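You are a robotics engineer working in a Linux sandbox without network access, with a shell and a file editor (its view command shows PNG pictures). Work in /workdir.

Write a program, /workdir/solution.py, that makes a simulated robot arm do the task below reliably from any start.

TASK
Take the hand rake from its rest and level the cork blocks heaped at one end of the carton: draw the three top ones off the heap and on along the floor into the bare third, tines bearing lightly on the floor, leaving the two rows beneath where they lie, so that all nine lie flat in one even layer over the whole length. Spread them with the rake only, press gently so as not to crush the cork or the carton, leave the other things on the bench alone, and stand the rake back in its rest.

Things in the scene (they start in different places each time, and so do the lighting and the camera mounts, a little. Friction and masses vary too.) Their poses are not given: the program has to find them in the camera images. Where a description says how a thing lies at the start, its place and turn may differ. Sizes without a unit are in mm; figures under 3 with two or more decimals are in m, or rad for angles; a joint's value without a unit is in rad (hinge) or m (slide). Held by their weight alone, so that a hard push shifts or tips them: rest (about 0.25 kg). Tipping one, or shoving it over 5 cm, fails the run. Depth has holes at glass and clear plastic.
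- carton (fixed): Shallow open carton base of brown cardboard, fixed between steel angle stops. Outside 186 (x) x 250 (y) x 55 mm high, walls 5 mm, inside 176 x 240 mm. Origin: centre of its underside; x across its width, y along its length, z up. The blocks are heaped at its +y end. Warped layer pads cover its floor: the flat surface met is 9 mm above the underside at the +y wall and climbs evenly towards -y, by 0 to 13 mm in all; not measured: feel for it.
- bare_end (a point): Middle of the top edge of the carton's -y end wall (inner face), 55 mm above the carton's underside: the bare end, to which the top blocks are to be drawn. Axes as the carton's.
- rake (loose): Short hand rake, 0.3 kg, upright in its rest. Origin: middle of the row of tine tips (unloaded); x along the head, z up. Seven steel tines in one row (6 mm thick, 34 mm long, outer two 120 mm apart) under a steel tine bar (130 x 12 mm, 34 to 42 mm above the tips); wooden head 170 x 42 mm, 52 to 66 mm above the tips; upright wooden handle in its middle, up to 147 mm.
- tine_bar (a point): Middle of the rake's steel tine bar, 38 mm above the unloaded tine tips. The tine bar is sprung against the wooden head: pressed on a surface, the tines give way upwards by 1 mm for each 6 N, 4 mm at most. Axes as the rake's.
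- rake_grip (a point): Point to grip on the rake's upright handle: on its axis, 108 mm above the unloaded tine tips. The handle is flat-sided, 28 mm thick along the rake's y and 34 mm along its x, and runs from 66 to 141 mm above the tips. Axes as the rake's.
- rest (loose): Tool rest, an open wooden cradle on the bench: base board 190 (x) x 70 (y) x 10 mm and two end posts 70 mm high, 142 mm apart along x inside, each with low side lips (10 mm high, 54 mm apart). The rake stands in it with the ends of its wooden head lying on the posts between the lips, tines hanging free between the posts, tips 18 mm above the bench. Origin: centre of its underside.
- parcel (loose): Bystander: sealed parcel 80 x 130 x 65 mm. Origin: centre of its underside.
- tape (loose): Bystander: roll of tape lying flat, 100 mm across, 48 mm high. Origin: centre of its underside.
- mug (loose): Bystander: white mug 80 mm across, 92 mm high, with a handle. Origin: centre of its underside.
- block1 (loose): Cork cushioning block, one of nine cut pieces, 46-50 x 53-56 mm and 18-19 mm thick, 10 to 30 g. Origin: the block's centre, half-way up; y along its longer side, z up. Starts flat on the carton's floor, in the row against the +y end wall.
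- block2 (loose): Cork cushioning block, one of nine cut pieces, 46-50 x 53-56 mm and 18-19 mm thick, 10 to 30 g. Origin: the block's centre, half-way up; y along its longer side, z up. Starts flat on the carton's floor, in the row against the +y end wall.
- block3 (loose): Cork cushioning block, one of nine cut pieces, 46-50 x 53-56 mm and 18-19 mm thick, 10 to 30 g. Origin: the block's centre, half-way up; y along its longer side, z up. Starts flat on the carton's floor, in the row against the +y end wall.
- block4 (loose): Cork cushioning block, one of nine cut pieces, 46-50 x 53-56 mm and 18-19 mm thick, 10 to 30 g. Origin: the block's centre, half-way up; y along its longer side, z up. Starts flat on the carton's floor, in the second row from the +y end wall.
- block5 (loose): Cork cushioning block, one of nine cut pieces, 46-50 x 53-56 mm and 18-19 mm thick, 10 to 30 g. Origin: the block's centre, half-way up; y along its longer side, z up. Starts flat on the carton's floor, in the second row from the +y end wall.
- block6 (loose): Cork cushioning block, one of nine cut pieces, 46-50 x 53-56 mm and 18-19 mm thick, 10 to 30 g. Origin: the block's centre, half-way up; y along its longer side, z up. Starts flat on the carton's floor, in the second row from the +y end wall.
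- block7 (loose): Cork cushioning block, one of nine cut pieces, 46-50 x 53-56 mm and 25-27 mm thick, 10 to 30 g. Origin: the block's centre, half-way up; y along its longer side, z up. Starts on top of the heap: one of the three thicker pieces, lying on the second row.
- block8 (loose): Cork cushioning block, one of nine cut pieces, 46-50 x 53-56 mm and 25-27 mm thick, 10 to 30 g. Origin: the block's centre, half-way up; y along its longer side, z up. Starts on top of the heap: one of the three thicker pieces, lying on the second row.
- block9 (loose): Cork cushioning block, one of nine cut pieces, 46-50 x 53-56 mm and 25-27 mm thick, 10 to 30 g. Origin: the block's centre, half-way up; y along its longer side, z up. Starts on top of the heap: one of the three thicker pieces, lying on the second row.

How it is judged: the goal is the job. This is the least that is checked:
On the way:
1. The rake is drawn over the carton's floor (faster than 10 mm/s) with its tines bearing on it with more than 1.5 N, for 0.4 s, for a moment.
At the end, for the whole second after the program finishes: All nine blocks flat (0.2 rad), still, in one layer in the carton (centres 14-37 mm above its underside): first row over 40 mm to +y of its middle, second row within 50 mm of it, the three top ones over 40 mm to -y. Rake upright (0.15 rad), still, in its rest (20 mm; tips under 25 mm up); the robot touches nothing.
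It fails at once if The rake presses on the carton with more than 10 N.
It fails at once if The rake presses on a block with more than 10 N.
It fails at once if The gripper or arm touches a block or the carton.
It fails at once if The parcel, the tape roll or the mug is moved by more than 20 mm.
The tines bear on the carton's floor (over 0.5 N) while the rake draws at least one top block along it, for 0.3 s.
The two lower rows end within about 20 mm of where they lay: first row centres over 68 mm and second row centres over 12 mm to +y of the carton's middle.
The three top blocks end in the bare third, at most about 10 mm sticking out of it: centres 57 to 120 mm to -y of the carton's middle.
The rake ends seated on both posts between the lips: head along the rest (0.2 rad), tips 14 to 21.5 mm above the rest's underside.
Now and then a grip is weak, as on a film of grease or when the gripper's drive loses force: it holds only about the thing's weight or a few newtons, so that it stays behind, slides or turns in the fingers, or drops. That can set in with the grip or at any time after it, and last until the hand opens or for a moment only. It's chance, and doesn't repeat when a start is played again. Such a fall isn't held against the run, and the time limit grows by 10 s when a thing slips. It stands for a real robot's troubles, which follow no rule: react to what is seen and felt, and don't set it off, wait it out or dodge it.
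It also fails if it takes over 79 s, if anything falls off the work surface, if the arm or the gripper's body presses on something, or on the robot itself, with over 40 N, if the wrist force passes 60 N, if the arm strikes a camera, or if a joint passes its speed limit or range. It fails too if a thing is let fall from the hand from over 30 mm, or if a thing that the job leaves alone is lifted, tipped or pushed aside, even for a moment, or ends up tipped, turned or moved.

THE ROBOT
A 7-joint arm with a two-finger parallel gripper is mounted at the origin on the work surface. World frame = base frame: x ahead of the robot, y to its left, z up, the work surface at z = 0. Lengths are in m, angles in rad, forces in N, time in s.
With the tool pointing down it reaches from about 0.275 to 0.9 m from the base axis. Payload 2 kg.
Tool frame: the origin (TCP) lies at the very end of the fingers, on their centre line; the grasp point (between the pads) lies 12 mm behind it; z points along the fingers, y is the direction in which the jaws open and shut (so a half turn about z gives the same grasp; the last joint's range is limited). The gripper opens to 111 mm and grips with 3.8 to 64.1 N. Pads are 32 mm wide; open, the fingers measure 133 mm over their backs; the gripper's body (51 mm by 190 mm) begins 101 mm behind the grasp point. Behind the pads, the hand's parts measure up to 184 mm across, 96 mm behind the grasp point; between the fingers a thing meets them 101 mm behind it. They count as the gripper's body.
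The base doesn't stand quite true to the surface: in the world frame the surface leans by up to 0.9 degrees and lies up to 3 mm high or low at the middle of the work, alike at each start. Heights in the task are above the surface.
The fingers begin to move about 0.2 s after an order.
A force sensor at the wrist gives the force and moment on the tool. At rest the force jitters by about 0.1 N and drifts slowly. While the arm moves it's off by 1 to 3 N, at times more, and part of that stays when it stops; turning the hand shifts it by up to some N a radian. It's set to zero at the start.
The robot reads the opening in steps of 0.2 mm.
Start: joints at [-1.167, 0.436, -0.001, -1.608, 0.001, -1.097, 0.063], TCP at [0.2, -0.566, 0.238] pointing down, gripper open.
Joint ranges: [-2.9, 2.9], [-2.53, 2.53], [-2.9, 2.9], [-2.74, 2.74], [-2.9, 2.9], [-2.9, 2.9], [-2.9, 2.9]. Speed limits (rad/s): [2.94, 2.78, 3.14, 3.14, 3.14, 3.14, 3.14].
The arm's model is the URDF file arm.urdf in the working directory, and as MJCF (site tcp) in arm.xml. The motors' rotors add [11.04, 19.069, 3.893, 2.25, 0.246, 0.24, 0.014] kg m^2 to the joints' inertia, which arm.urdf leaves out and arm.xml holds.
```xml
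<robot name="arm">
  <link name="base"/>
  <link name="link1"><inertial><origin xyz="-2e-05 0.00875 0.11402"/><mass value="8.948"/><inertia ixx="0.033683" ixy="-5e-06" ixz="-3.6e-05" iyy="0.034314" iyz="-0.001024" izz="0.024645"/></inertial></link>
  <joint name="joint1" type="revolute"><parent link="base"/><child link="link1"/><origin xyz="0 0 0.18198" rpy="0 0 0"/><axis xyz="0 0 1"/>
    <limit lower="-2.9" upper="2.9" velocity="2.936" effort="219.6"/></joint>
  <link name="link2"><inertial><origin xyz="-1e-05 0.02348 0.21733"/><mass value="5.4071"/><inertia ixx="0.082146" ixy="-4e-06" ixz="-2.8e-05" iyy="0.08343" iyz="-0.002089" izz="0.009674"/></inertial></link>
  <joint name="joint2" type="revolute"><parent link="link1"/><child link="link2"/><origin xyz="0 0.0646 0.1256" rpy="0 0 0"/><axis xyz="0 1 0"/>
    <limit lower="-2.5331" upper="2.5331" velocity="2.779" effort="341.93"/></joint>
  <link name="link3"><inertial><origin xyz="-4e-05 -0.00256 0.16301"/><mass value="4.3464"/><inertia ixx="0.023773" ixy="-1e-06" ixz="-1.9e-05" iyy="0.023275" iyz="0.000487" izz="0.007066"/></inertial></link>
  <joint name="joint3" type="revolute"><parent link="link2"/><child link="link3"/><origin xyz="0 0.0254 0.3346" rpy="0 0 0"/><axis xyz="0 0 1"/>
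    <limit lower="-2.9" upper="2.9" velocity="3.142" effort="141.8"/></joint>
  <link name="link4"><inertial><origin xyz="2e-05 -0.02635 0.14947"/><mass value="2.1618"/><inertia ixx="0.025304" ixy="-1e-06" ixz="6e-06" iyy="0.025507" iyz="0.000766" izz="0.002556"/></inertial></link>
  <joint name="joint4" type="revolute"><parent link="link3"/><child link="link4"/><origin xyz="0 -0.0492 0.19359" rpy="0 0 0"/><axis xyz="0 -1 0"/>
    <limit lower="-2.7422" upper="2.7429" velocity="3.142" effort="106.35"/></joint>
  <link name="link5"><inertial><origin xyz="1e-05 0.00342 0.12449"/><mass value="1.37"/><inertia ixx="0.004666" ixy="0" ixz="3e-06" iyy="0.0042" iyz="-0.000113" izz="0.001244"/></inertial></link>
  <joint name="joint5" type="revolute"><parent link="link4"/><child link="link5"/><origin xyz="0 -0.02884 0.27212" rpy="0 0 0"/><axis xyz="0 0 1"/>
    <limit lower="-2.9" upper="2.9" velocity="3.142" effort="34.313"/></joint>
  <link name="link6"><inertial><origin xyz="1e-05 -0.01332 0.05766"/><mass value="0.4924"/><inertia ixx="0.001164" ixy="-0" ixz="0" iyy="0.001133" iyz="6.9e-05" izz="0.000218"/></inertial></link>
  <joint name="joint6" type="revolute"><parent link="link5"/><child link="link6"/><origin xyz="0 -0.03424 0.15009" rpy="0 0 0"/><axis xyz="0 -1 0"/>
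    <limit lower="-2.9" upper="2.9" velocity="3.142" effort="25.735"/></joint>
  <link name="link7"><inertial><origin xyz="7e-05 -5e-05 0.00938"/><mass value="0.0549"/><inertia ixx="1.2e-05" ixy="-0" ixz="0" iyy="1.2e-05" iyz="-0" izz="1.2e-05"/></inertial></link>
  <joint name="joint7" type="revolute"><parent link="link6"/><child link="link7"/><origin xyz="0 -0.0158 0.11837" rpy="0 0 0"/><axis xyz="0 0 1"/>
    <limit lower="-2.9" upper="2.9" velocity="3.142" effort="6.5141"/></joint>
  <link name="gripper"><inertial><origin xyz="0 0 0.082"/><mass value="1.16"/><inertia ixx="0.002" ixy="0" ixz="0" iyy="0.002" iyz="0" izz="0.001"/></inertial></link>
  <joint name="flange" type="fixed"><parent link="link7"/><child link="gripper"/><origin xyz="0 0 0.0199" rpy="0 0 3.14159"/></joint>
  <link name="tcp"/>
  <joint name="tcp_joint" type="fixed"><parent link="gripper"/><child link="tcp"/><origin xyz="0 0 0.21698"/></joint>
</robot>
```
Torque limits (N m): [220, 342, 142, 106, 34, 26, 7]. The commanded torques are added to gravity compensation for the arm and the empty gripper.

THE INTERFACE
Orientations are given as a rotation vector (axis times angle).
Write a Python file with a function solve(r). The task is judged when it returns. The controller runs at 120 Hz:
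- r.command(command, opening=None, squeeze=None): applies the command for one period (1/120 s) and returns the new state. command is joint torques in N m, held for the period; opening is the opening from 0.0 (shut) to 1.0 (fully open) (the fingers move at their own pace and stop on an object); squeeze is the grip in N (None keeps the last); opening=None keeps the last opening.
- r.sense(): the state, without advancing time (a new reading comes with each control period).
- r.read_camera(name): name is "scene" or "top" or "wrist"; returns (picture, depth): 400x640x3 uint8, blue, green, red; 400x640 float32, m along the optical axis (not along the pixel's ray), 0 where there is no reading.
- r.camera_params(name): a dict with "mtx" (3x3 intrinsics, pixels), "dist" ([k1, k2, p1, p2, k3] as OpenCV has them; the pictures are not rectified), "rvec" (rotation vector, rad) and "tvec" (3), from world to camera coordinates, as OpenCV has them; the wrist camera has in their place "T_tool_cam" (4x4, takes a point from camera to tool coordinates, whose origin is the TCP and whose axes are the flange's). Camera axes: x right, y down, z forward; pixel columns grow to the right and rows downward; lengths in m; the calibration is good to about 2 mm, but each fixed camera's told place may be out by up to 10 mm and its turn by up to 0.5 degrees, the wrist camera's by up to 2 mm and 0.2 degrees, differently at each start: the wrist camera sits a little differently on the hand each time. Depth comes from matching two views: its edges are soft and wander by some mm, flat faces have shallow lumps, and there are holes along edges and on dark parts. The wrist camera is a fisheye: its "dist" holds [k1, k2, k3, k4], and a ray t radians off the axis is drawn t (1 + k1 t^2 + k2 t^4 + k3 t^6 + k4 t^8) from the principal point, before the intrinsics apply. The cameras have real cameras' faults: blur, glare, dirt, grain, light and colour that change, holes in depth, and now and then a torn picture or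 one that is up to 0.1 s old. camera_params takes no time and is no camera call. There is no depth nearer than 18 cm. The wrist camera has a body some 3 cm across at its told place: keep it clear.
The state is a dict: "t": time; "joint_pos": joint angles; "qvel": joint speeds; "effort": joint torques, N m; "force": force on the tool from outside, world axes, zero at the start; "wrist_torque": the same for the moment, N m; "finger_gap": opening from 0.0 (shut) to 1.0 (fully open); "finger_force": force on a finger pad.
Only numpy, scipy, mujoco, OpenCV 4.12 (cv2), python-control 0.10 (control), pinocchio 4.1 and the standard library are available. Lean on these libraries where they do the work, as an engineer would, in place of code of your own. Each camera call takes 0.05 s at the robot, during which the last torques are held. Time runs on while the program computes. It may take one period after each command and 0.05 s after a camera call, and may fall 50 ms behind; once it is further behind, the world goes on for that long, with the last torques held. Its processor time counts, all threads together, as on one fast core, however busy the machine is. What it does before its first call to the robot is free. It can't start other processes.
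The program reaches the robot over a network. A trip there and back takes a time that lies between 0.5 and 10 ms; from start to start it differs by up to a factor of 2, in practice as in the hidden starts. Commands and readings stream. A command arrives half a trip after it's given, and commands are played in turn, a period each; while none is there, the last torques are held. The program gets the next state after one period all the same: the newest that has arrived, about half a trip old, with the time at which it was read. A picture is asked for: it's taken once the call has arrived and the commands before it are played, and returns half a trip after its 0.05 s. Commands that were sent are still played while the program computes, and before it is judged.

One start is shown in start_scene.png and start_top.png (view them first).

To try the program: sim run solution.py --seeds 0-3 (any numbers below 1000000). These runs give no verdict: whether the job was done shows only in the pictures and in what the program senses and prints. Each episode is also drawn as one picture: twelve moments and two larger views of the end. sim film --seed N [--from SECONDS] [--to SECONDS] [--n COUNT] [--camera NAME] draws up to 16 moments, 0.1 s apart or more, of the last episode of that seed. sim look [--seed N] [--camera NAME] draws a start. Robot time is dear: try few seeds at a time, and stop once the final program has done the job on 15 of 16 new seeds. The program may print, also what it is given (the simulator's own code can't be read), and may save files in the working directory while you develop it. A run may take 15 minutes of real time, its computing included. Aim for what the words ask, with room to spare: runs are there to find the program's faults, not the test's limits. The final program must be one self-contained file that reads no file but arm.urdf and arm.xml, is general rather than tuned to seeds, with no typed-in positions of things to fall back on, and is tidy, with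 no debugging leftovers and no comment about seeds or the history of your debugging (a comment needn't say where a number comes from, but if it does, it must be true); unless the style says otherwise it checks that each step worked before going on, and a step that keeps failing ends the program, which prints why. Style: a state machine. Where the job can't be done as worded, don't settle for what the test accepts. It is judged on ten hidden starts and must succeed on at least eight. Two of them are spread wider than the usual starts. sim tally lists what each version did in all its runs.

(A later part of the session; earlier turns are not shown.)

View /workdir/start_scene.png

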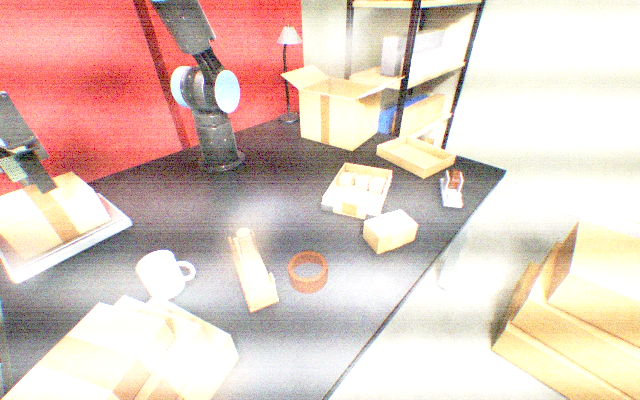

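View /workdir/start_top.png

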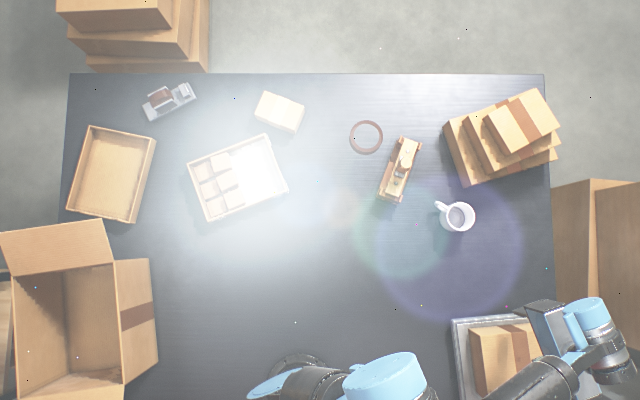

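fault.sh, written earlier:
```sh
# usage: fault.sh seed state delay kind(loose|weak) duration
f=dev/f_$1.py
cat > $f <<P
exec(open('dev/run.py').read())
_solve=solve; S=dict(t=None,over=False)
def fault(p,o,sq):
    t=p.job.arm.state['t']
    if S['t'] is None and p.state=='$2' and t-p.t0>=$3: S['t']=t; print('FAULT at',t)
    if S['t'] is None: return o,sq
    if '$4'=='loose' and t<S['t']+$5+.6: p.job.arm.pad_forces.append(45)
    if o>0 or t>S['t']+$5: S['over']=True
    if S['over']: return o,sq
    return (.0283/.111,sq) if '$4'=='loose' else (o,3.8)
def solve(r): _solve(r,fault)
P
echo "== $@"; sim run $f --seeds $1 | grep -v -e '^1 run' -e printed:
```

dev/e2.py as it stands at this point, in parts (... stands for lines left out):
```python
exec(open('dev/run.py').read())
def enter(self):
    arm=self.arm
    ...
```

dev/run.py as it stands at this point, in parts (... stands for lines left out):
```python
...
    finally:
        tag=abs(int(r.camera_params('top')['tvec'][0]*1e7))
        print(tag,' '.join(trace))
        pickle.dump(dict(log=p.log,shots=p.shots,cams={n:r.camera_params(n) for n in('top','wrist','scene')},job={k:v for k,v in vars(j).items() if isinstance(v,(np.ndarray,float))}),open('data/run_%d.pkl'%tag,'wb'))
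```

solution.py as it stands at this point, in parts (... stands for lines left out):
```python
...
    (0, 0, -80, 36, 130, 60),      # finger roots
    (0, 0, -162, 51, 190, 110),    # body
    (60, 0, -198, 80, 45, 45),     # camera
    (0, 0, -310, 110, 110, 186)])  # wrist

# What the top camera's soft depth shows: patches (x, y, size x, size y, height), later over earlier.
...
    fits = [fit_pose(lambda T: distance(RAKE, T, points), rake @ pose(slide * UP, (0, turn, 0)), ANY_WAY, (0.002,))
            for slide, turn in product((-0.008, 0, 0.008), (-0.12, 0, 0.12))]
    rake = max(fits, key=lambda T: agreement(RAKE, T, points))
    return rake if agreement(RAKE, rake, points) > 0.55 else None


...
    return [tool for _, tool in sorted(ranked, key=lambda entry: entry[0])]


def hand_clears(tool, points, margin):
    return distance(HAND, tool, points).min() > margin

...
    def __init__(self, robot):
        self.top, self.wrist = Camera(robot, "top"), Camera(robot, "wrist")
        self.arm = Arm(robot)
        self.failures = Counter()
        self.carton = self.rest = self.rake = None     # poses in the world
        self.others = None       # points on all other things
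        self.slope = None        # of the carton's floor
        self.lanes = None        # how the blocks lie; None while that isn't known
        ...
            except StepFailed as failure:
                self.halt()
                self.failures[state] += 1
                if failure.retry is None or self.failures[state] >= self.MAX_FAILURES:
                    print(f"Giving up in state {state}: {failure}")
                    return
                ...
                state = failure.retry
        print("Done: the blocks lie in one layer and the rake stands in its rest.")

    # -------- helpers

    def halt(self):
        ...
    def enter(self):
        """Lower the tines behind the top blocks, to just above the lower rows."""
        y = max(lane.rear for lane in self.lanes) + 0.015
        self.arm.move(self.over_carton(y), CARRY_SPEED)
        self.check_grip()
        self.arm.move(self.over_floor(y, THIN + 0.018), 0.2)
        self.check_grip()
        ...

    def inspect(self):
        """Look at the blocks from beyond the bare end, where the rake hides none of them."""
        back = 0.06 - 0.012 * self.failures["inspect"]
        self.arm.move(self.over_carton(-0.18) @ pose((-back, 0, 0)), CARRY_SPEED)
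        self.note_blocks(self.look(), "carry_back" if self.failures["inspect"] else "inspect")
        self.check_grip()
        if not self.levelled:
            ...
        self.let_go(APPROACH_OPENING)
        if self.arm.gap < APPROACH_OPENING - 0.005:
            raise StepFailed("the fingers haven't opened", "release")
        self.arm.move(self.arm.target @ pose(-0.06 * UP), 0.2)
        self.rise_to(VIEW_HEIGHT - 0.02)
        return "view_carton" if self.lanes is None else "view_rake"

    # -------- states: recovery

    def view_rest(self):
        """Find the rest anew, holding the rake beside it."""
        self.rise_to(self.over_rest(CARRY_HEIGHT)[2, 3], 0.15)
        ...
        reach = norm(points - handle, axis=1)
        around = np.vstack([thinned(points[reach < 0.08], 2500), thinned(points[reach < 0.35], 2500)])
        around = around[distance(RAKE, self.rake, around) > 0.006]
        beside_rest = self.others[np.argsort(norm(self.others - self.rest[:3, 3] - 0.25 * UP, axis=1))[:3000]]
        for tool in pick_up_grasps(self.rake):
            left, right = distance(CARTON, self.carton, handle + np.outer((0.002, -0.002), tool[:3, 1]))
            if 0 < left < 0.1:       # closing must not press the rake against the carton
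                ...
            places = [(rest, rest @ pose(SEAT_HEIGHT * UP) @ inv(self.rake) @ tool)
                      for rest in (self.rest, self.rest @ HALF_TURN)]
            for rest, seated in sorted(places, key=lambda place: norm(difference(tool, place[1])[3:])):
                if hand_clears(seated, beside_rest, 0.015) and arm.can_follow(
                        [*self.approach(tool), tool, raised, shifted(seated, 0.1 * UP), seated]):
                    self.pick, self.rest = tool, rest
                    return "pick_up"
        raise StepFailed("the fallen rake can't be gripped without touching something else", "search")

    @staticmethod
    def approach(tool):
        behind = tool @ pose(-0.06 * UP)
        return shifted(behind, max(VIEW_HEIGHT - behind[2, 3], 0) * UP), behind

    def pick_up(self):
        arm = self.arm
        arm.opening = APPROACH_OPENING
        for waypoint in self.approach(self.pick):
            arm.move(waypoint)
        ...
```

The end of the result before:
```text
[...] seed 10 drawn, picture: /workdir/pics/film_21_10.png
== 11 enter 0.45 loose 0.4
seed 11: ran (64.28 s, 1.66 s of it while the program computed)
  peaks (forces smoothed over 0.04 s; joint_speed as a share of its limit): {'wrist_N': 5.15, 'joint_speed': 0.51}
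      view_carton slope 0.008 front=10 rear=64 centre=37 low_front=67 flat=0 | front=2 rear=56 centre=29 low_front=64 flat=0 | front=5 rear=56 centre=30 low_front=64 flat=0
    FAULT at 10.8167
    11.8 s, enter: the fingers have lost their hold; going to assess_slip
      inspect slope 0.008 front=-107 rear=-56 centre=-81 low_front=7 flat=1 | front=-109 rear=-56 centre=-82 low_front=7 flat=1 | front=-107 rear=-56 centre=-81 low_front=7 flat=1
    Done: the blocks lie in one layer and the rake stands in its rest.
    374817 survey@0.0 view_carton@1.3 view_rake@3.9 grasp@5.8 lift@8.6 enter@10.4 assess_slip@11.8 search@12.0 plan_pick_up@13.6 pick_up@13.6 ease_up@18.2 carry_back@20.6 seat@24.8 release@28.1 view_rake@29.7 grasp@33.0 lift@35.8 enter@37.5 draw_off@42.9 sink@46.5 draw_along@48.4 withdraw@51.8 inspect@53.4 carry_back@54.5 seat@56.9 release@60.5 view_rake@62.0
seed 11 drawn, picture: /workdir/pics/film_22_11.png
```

```bash
cd /workdir; ls -la data | head -30; rm data/run_878764.pkl; sim film --seed 8 --from 7.7 --to 9.1 --n 8 --camera wrist; python3 dev/plot.py 786385 25 48; cp $(ls -t pics/part* | head -1) pics/c.png
```

View /workdir/pics/c.png

View /workdir/pics/film_20_8.png

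View /workdir/pics/film_21_10.png

```text
total 548824
drwxr-xr-x 2 agent agent     4096 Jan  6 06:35 .
drwxr-xr-x 7 agent agent     4096 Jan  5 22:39 ..
-rw-r--r-- 1 agent agent 23308720 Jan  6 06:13 drop8.pkl
-rw-r--r-- 1 agent agent 33570324 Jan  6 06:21 drop8b.pkl
-rw-r--r-- 1 agent agent 13614759 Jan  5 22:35 e1_569924.pkl
-rw-r--r-- 1 agent agent 19656251 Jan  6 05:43 run_292732.pkl
-rw-r--r-- 1 agent agent 42310100 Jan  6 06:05 run_365402.pkl
-rw-r--r-- 1 agent agent 55162697 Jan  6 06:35 run_374817.pkl
-rw-r--r-- 1 agent agent 19699337 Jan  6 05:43 run_480130.pkl
-rw-r--r-- 1 agent agent 19660403 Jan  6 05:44 run_494741.pkl
-rw-r--r-- 1 agent agent 19618874 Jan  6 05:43 run_552975.pkl
-rw-r--r-- 1 agent agent 19647428 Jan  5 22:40 run_569924.pkl
-rw-r--r-- 1 agent agent 42503748 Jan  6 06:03 run_583413.pkl
-rw-r--r-- 1 agent agent 20583206 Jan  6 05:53 run_709041.pkl
-rw-r--r-- 1 agent agent 19610051 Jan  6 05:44 run_768810.pkl
-rw-r--r-- 1 agent agent 49110674 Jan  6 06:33 run_786385.pkl
-rw-r--r-- 1 agent agent 67108864 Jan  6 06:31 run_878764.pkl
-rw-r--r-- 1 agent agent 16130534 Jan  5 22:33 start_292732.pkl
-rw-r--r-- 1 agent agent 16130534 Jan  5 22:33 start_480130.pkl
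-rw-r--r-- 1 agent agent 16130534 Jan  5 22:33 start_494741.pkl
-rw-r--r-- 1 agent agent 16130534 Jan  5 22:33 start_552975.pkl
-rw-r--r-- 1 agent agent 16130534 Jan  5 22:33 start_569924.pkl
-rw-r--r-- 1 agent agent 16130534 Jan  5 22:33 start_709041.pkl
picture: /workdir/pics/part_1_8.png
```

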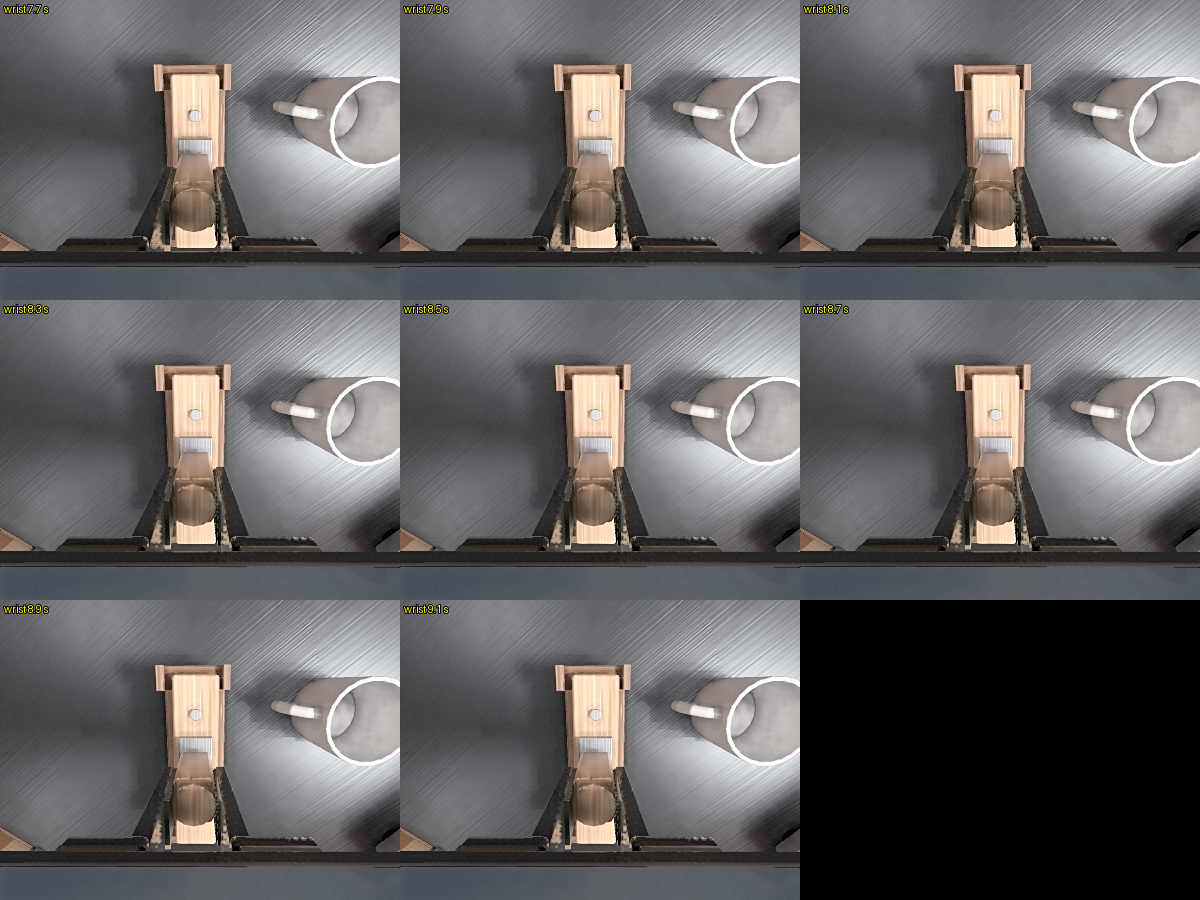

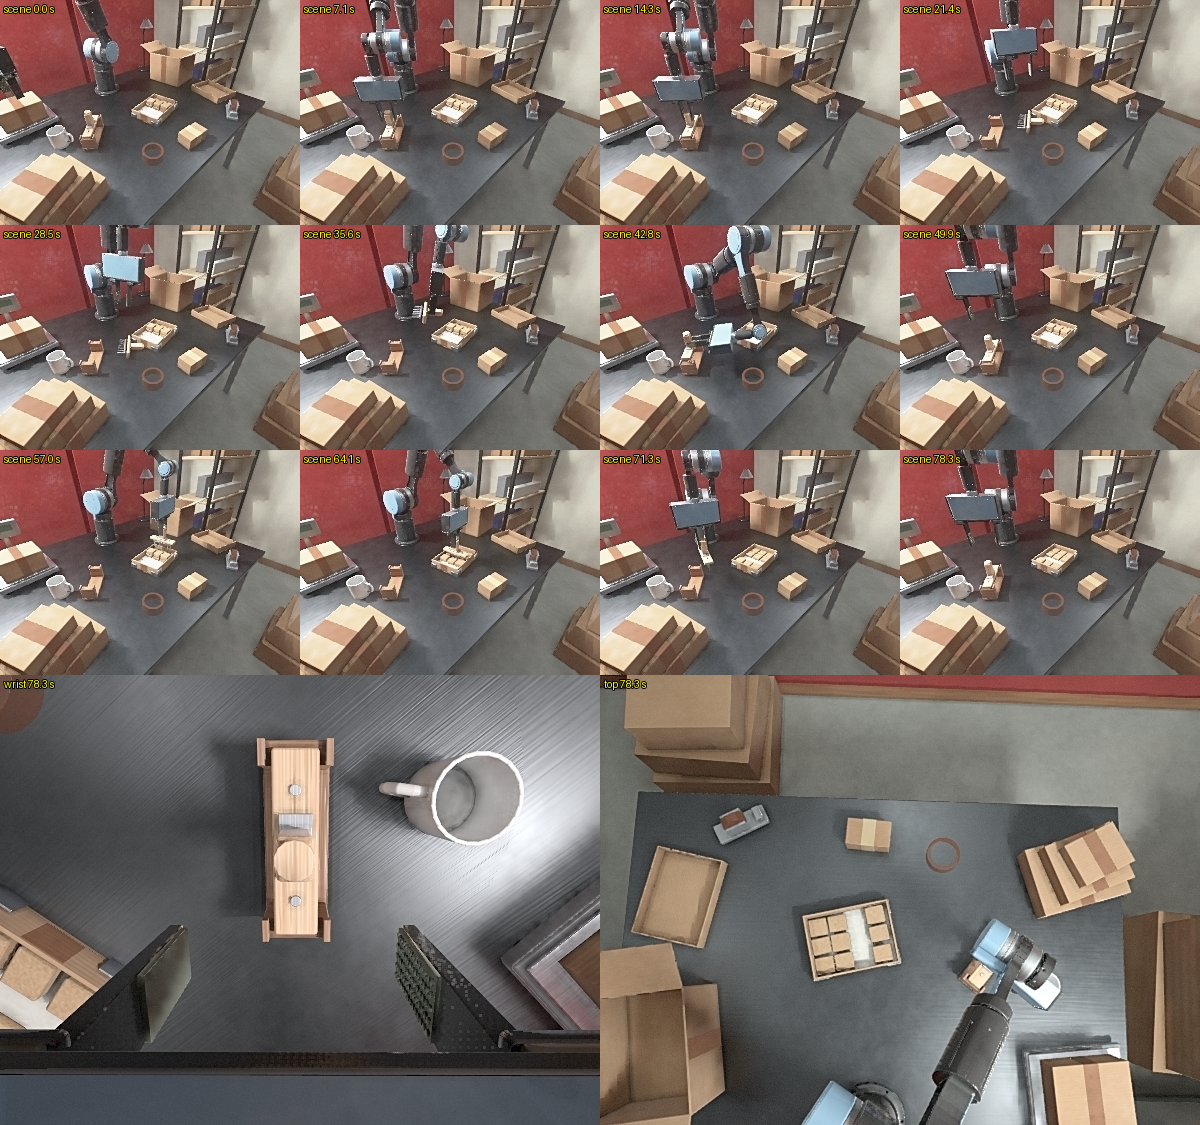

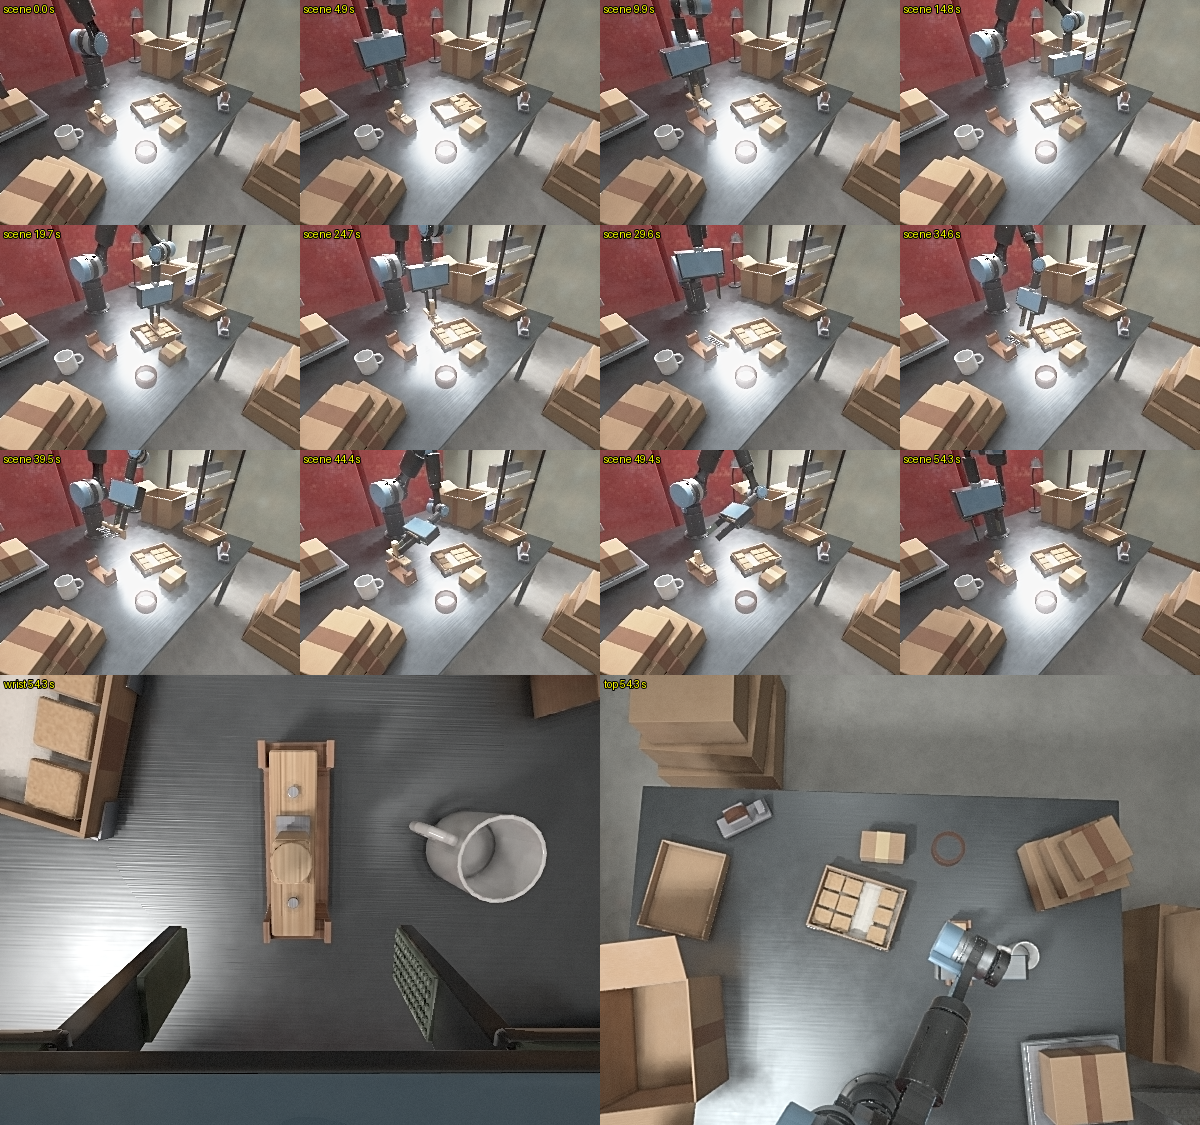

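```bash
cd /workdir; python3 - <<'E'
s=open('solution.py').read()
def rep(a,b):
    global s
    assert s.count(a)==1,a
    s=s.replace(a,b)
rep("(0, 0, -310, 110, 110, 186)])  # wrist","(0, 0, -318, 120, 120, 202)])  # wrist")
rep("agreement(RAKE, rake, points) > 0.55","agreement(RAKE, rake, points, 0.003) > 0.6")
rep("""        beside_rest = self.others[np.argsort(norm(self.others - self.rest[:3, 3] - 0.25 * UP, axis=1))[:3000]]
""","""        carton_top = apply(self.carton, np.mgrid[-0.5:0.5:10j, -0.5:0.5:12j, 1:2].reshape(3, -1).T * CARTON[0, 3:])
        nearby = self.others[norm(self.others - self.rest[:3, 3], axis=1) < 0.6]
        beside_rest = np.vstack([carton_top, thinned(nearby, 4000)])
""")
rep("""                if hand_clears(seated, beside_rest, 0.015) and arm.can_follow(
                        [*self.approach(tool), tool, raised, shifted(seated, 0.1 * UP), seated]):
""","""                above = shifted(seated, (CARRY_HEIGHT - SEAT_HEIGHT) * UP)
                swing = [advanced(raised, share * difference(raised, above)) for share in (0.5, 0.75, 1)]
                back = [*swing, seated, *self.approach(seated)[::-1]]
                if (all(hand_clears(T, beside_rest, 0.015) for T in back)
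                        and arm.can_follow([*self.approach(tool), tool, raised, *back])):
""")
rep("""        self.arm.move(self.arm.target @ pose(-0.06 * UP), 0.2)
        self.rise_to(VIEW_HEIGHT - 0.02)
""","""        for waypoint in self.approach(self.arm.target)[::-1]:
            self.arm.move(waypoint)
        if self.given_up:
            return "done"
""")
rep('''    @staticmethod
    def approach(tool):
        behind = tool @ pose(-0.06 * UP)
        return shifted(behind, max(VIEW_HEIGHT - behind[2, 3], 0) * UP), behind

''','')
s=s.replace("self.approach(","approach(")
rep('''def hand_clears(''','''def approach(tool):
    """The two waypoints by which the hand comes down to a grasp; it leaves by them too."""
    behind = tool @ pose(-0.06 * UP)
    return shifted(behind, max(VIEW_HEIGHT - behind[2, 3], 0) * UP), behind


def hand_clears(''')
a=s.index("                if failure.retry is None or"); b=s.index("    # -------- helpers")
s=s[:a]+'''                if failure.retry and self.failures[state] < self.MAX_FAILURES and not self.given_up:
                    print(f"{self.arm.state['t']:.1f} s, {state}: {failure}; going to {failure.retry}")
                    state = failure.retry
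                else:
                    print(f"Giving up in state {state}: {failure}")
                    state = "abandon" if self.arm.grip_width and not self.given_up else "done"
                    self.given_up = True
        if not self.given_up:
            print("Done: the blocks lie in one layer and the rake stands in its rest.")

'''+s[b:]
rep("        self.failures = Counter()\n","        self.failures = Counter()\n        self.given_up = False\n")
rep('''    def view_rest(self):''','''    def abandon(self):
        """The job is given up with the rake in hand: try once to put it back."""
        self.rise_to(self.over_rest(CARRY_HEIGHT)[2, 3], 0.1)
        return "carry_back"

    def view_rest(self):''')
rep("""        back = 0.06 - 0.012 * self.failures["inspect"]
        self.arm.move(self.over_carton(-0.18) @ pose((-back, 0, 0)), CARRY_SPEED)
""","""        view = self.over_carton(-0.18) @ pose((0.012 * self.failures["inspect"] - 0.06, 0, 0))
        if norm(view[:2, 3]) < 0.32 or not self.arm.can_follow([view, self.over_rest(CARRY_HEIGHT)]):
            return "carry_back"      # view_carton will look instead, with the hand empty
        self.arm.move(view, CARRY_SPEED)
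""")
rep("""        self.arm.move(self.over_carton(y), CARRY_SPEED)
""","""        if y > HALF_LENGTH - 0.012:
            raise StepFailed("there is no room for the tines behind the top blocks")
        self.arm.move(self.over_carton(y), CARRY_SPEED)
""")
open('solution.py','w').write(s)
r=open('dev/run.py').read()
r=r.replace("shots=p.shots,","shots=p.shots if len(p.shots)<28 else [x for x in p.shots if x[1] not in ('enter','sink','draw_off','lift','grasp')][:28],")
open('dev/run.py','w').write(r)
E
rm data/drop8* data/e1*; bash dev/fault.sh 12 draw_off 1.0 loose 8; bash dev/fault.sh 13 enter 0.3 loose 0.06;  bash dev/fault.sh 14 withdraw 0.9 loose 0.4; bash dev/fault.sh 15 lift 1.1 loose 0.4
```

```text
== 12 draw_off 1.0 loose 8
seed 12: ran (45.48 s, 1.13 s of it while the program computed)
  peaks (forces smoothed over 0.04 s; joint_speed as a share of its limit): {'wrist_N': 4.69, 'joint_speed': 0.5}
      view_carton slope 0.020 front=2 rear=53 centre=27 low_front=64 flat=0 | front=0 rear=56 centre=28 low_front=64 flat=0 | front=7 rear=59 centre=33 low_front=64 flat=0
    FAULT at 15.6
    16.2 s, draw_off: the tines caught on the lower rows; going to withdraw
    17.1 s, withdraw: the rake has moved in the fingers; going to assess_slip
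      inspect slope 0.020 front=-20 rear=34 centre=7 low_front=50 flat=0 | front=-20 rear=34 centre=7 low_front=50 flat=0 | front=-20 rear=31 centre=6 low_front=53 flat=0
    22.0 s, inspect: the top blocks don't all lie flat in the bare third; going to enter
      inspect slope 0.020 front=-104 rear=-56 centre=-80 low_front=10 flat=1 | front=-107 rear=-56 centre=-81 low_front=7 flat=1 | front=-107 rear=-56 centre=-81 low_front=10 flat=1
    Done: the blocks lie in one layer and the rake stands in its rest.
    581174 survey@0.1 view_carton@1.3 view_rake@3.7 grasp@5.6 lift@8.4 enter@10.1 draw_off@14.6 withdraw@16.2 assess_slip@17.1 regrip@17.3 withdraw@19.1 inspect@20.5 enter@22.0 draw_off@25.8 sink@28.4 draw_along@30.4 withdraw@33.4 inspect@35.0 carry_back@36.1 seat@38.2 release@41.8 view_rake@43.3
seed 12 drawn, picture: /workdir/pics/film_23_12.png
== 13 enter 0.3 loose 0.06
seed 13: ran (35.83 s, 1.12 s of it while the program computed)
  peaks (forces smoothed over 0.04 s; joint_speed as a share of its limit): {'wrist_N': 4.63, 'joint_speed': 0.46}
      view_carton slope 0.004 front=2 rear=53 centre=27 low_front=64 flat=0 | front=7 rear=62 centre=34 low_front=64 flat=0 | front=10 rear=62 centre=36 low_front=67 flat=0
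    FAULT at 10.4083
      inspect slope 0.004 front=-107 rear=-58 centre=-82 low_front=7 flat=1 | front=-107 rear=-58 centre=-82 low_front=7 flat=1 | front=-107 rear=-58 centre=-82 low_front=10 flat=1
    Done: the blocks lie in one layer and the rake stands in its rest.
    394981 survey@0.1 view_carton@1.3 view_rake@3.9 grasp@5.6 lift@8.4 enter@10.1 draw_off@15.2 sink@18.7 draw_along@20.6 withdraw@23.9 inspect@25.4 carry_back@26.5 seat@28.6 release@32.2 view_rake@33.7
seed 13 drawn, picture: /workdir/pics/film_24_13.png
== 14 withdraw 0.9 loose 0.4
seed 14: ran (53.03 s, 2.26 s of it while the program computed)
  peaks (forces smoothed over 0.04 s; joint_speed as a share of its limit): {'wrist_N': 5.12, 'joint_speed': 0.51}
      view_carton slope 0.034 front=10 rear=62 centre=36 low_front=67 flat=0 | front=2 rear=54 centre=28 low_front=65 flat=0 | front=7 rear=60 centre=34 low_front=64 flat=0
    FAULT at 24.9417
    25.7 s, inspect: the fingers have lost their hold; going to assess_slip
      view_carton slope 0.034 front=-112 rear=-68 centre=-90 low_front=10 flat=1 | front=-112 rear=-68 centre=-90 low_front=7 flat=1 | front=-112 rear=-62 centre=-87 low_front=7 flat=1
    Done: the blocks lie in one layer and the rake stands in its rest.
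    710005 survey@0.1 view_carton@1.3 view_rake@4.0 grasp@5.7 lift@8.6 enter@10.3 draw_off@15.4 sink@18.9 draw_along@20.9 withdraw@24.0 inspect@25.6 assess_slip@25.7 search@25.9 plan_pick_up@28.7 pick_up@28.7 ease_up@35.9 carry_back@38.2 seat@43.2 release@46.3 view_carton@47.9 view_rake@49.6
seed 14 drawn, picture: /workdir/pics/film_25_14.png
== 15 lift 1.1 loose 0.4
seed 15: ran (57.15 s, 1.97 s of it while the program computed)
  peaks (forces smoothed over 0.04 s; joint_speed as a share of its limit): {'wrist_N': 7.94, 'joint_speed': 0.51}
      view_carton slope 0.032 front=2 rear=52 centre=27 low_front=64 flat=0 | front=10 rear=64 centre=37 low_front=67 flat=0 | front=-2 rear=53 centre=26 low_front=67 flat=0
    FAULT at 9.025
    9.8 s, lift: the fingers have lost their hold; going to assess_slip
      inspect slope 0.032 front=-104 rear=-56 centre=-80 low_front=7 flat=1 | front=-107 rear=-56 centre=-81 low_front=7 flat=1 | front=-104 rear=-56 centre=-80 low_front=7 flat=1
    Done: the blocks lie in one layer and the rake stands in its rest.
    449830 survey@0.1 view_carton@1.3 view_rake@3.7 grasp@5.1 lift@7.9 assess_slip@9.8 search@10.0 plan_pick_up@11.7 pick_up@11.7 ease_up@16.9 carry_back@19.1 seat@20.2 release@23.9 view_rake@25.4 grasp@27.4 lift@30.2 enter@32.0 draw_off@36.5 sink@40.2 draw_along@42.2 withdraw@45.3 inspect@46.8 carry_back@48.0 seat@49.7 release@53.3 view_rake@54.9
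seed 15 drawn, picture: /workdir/pics/film_26_15.png
```

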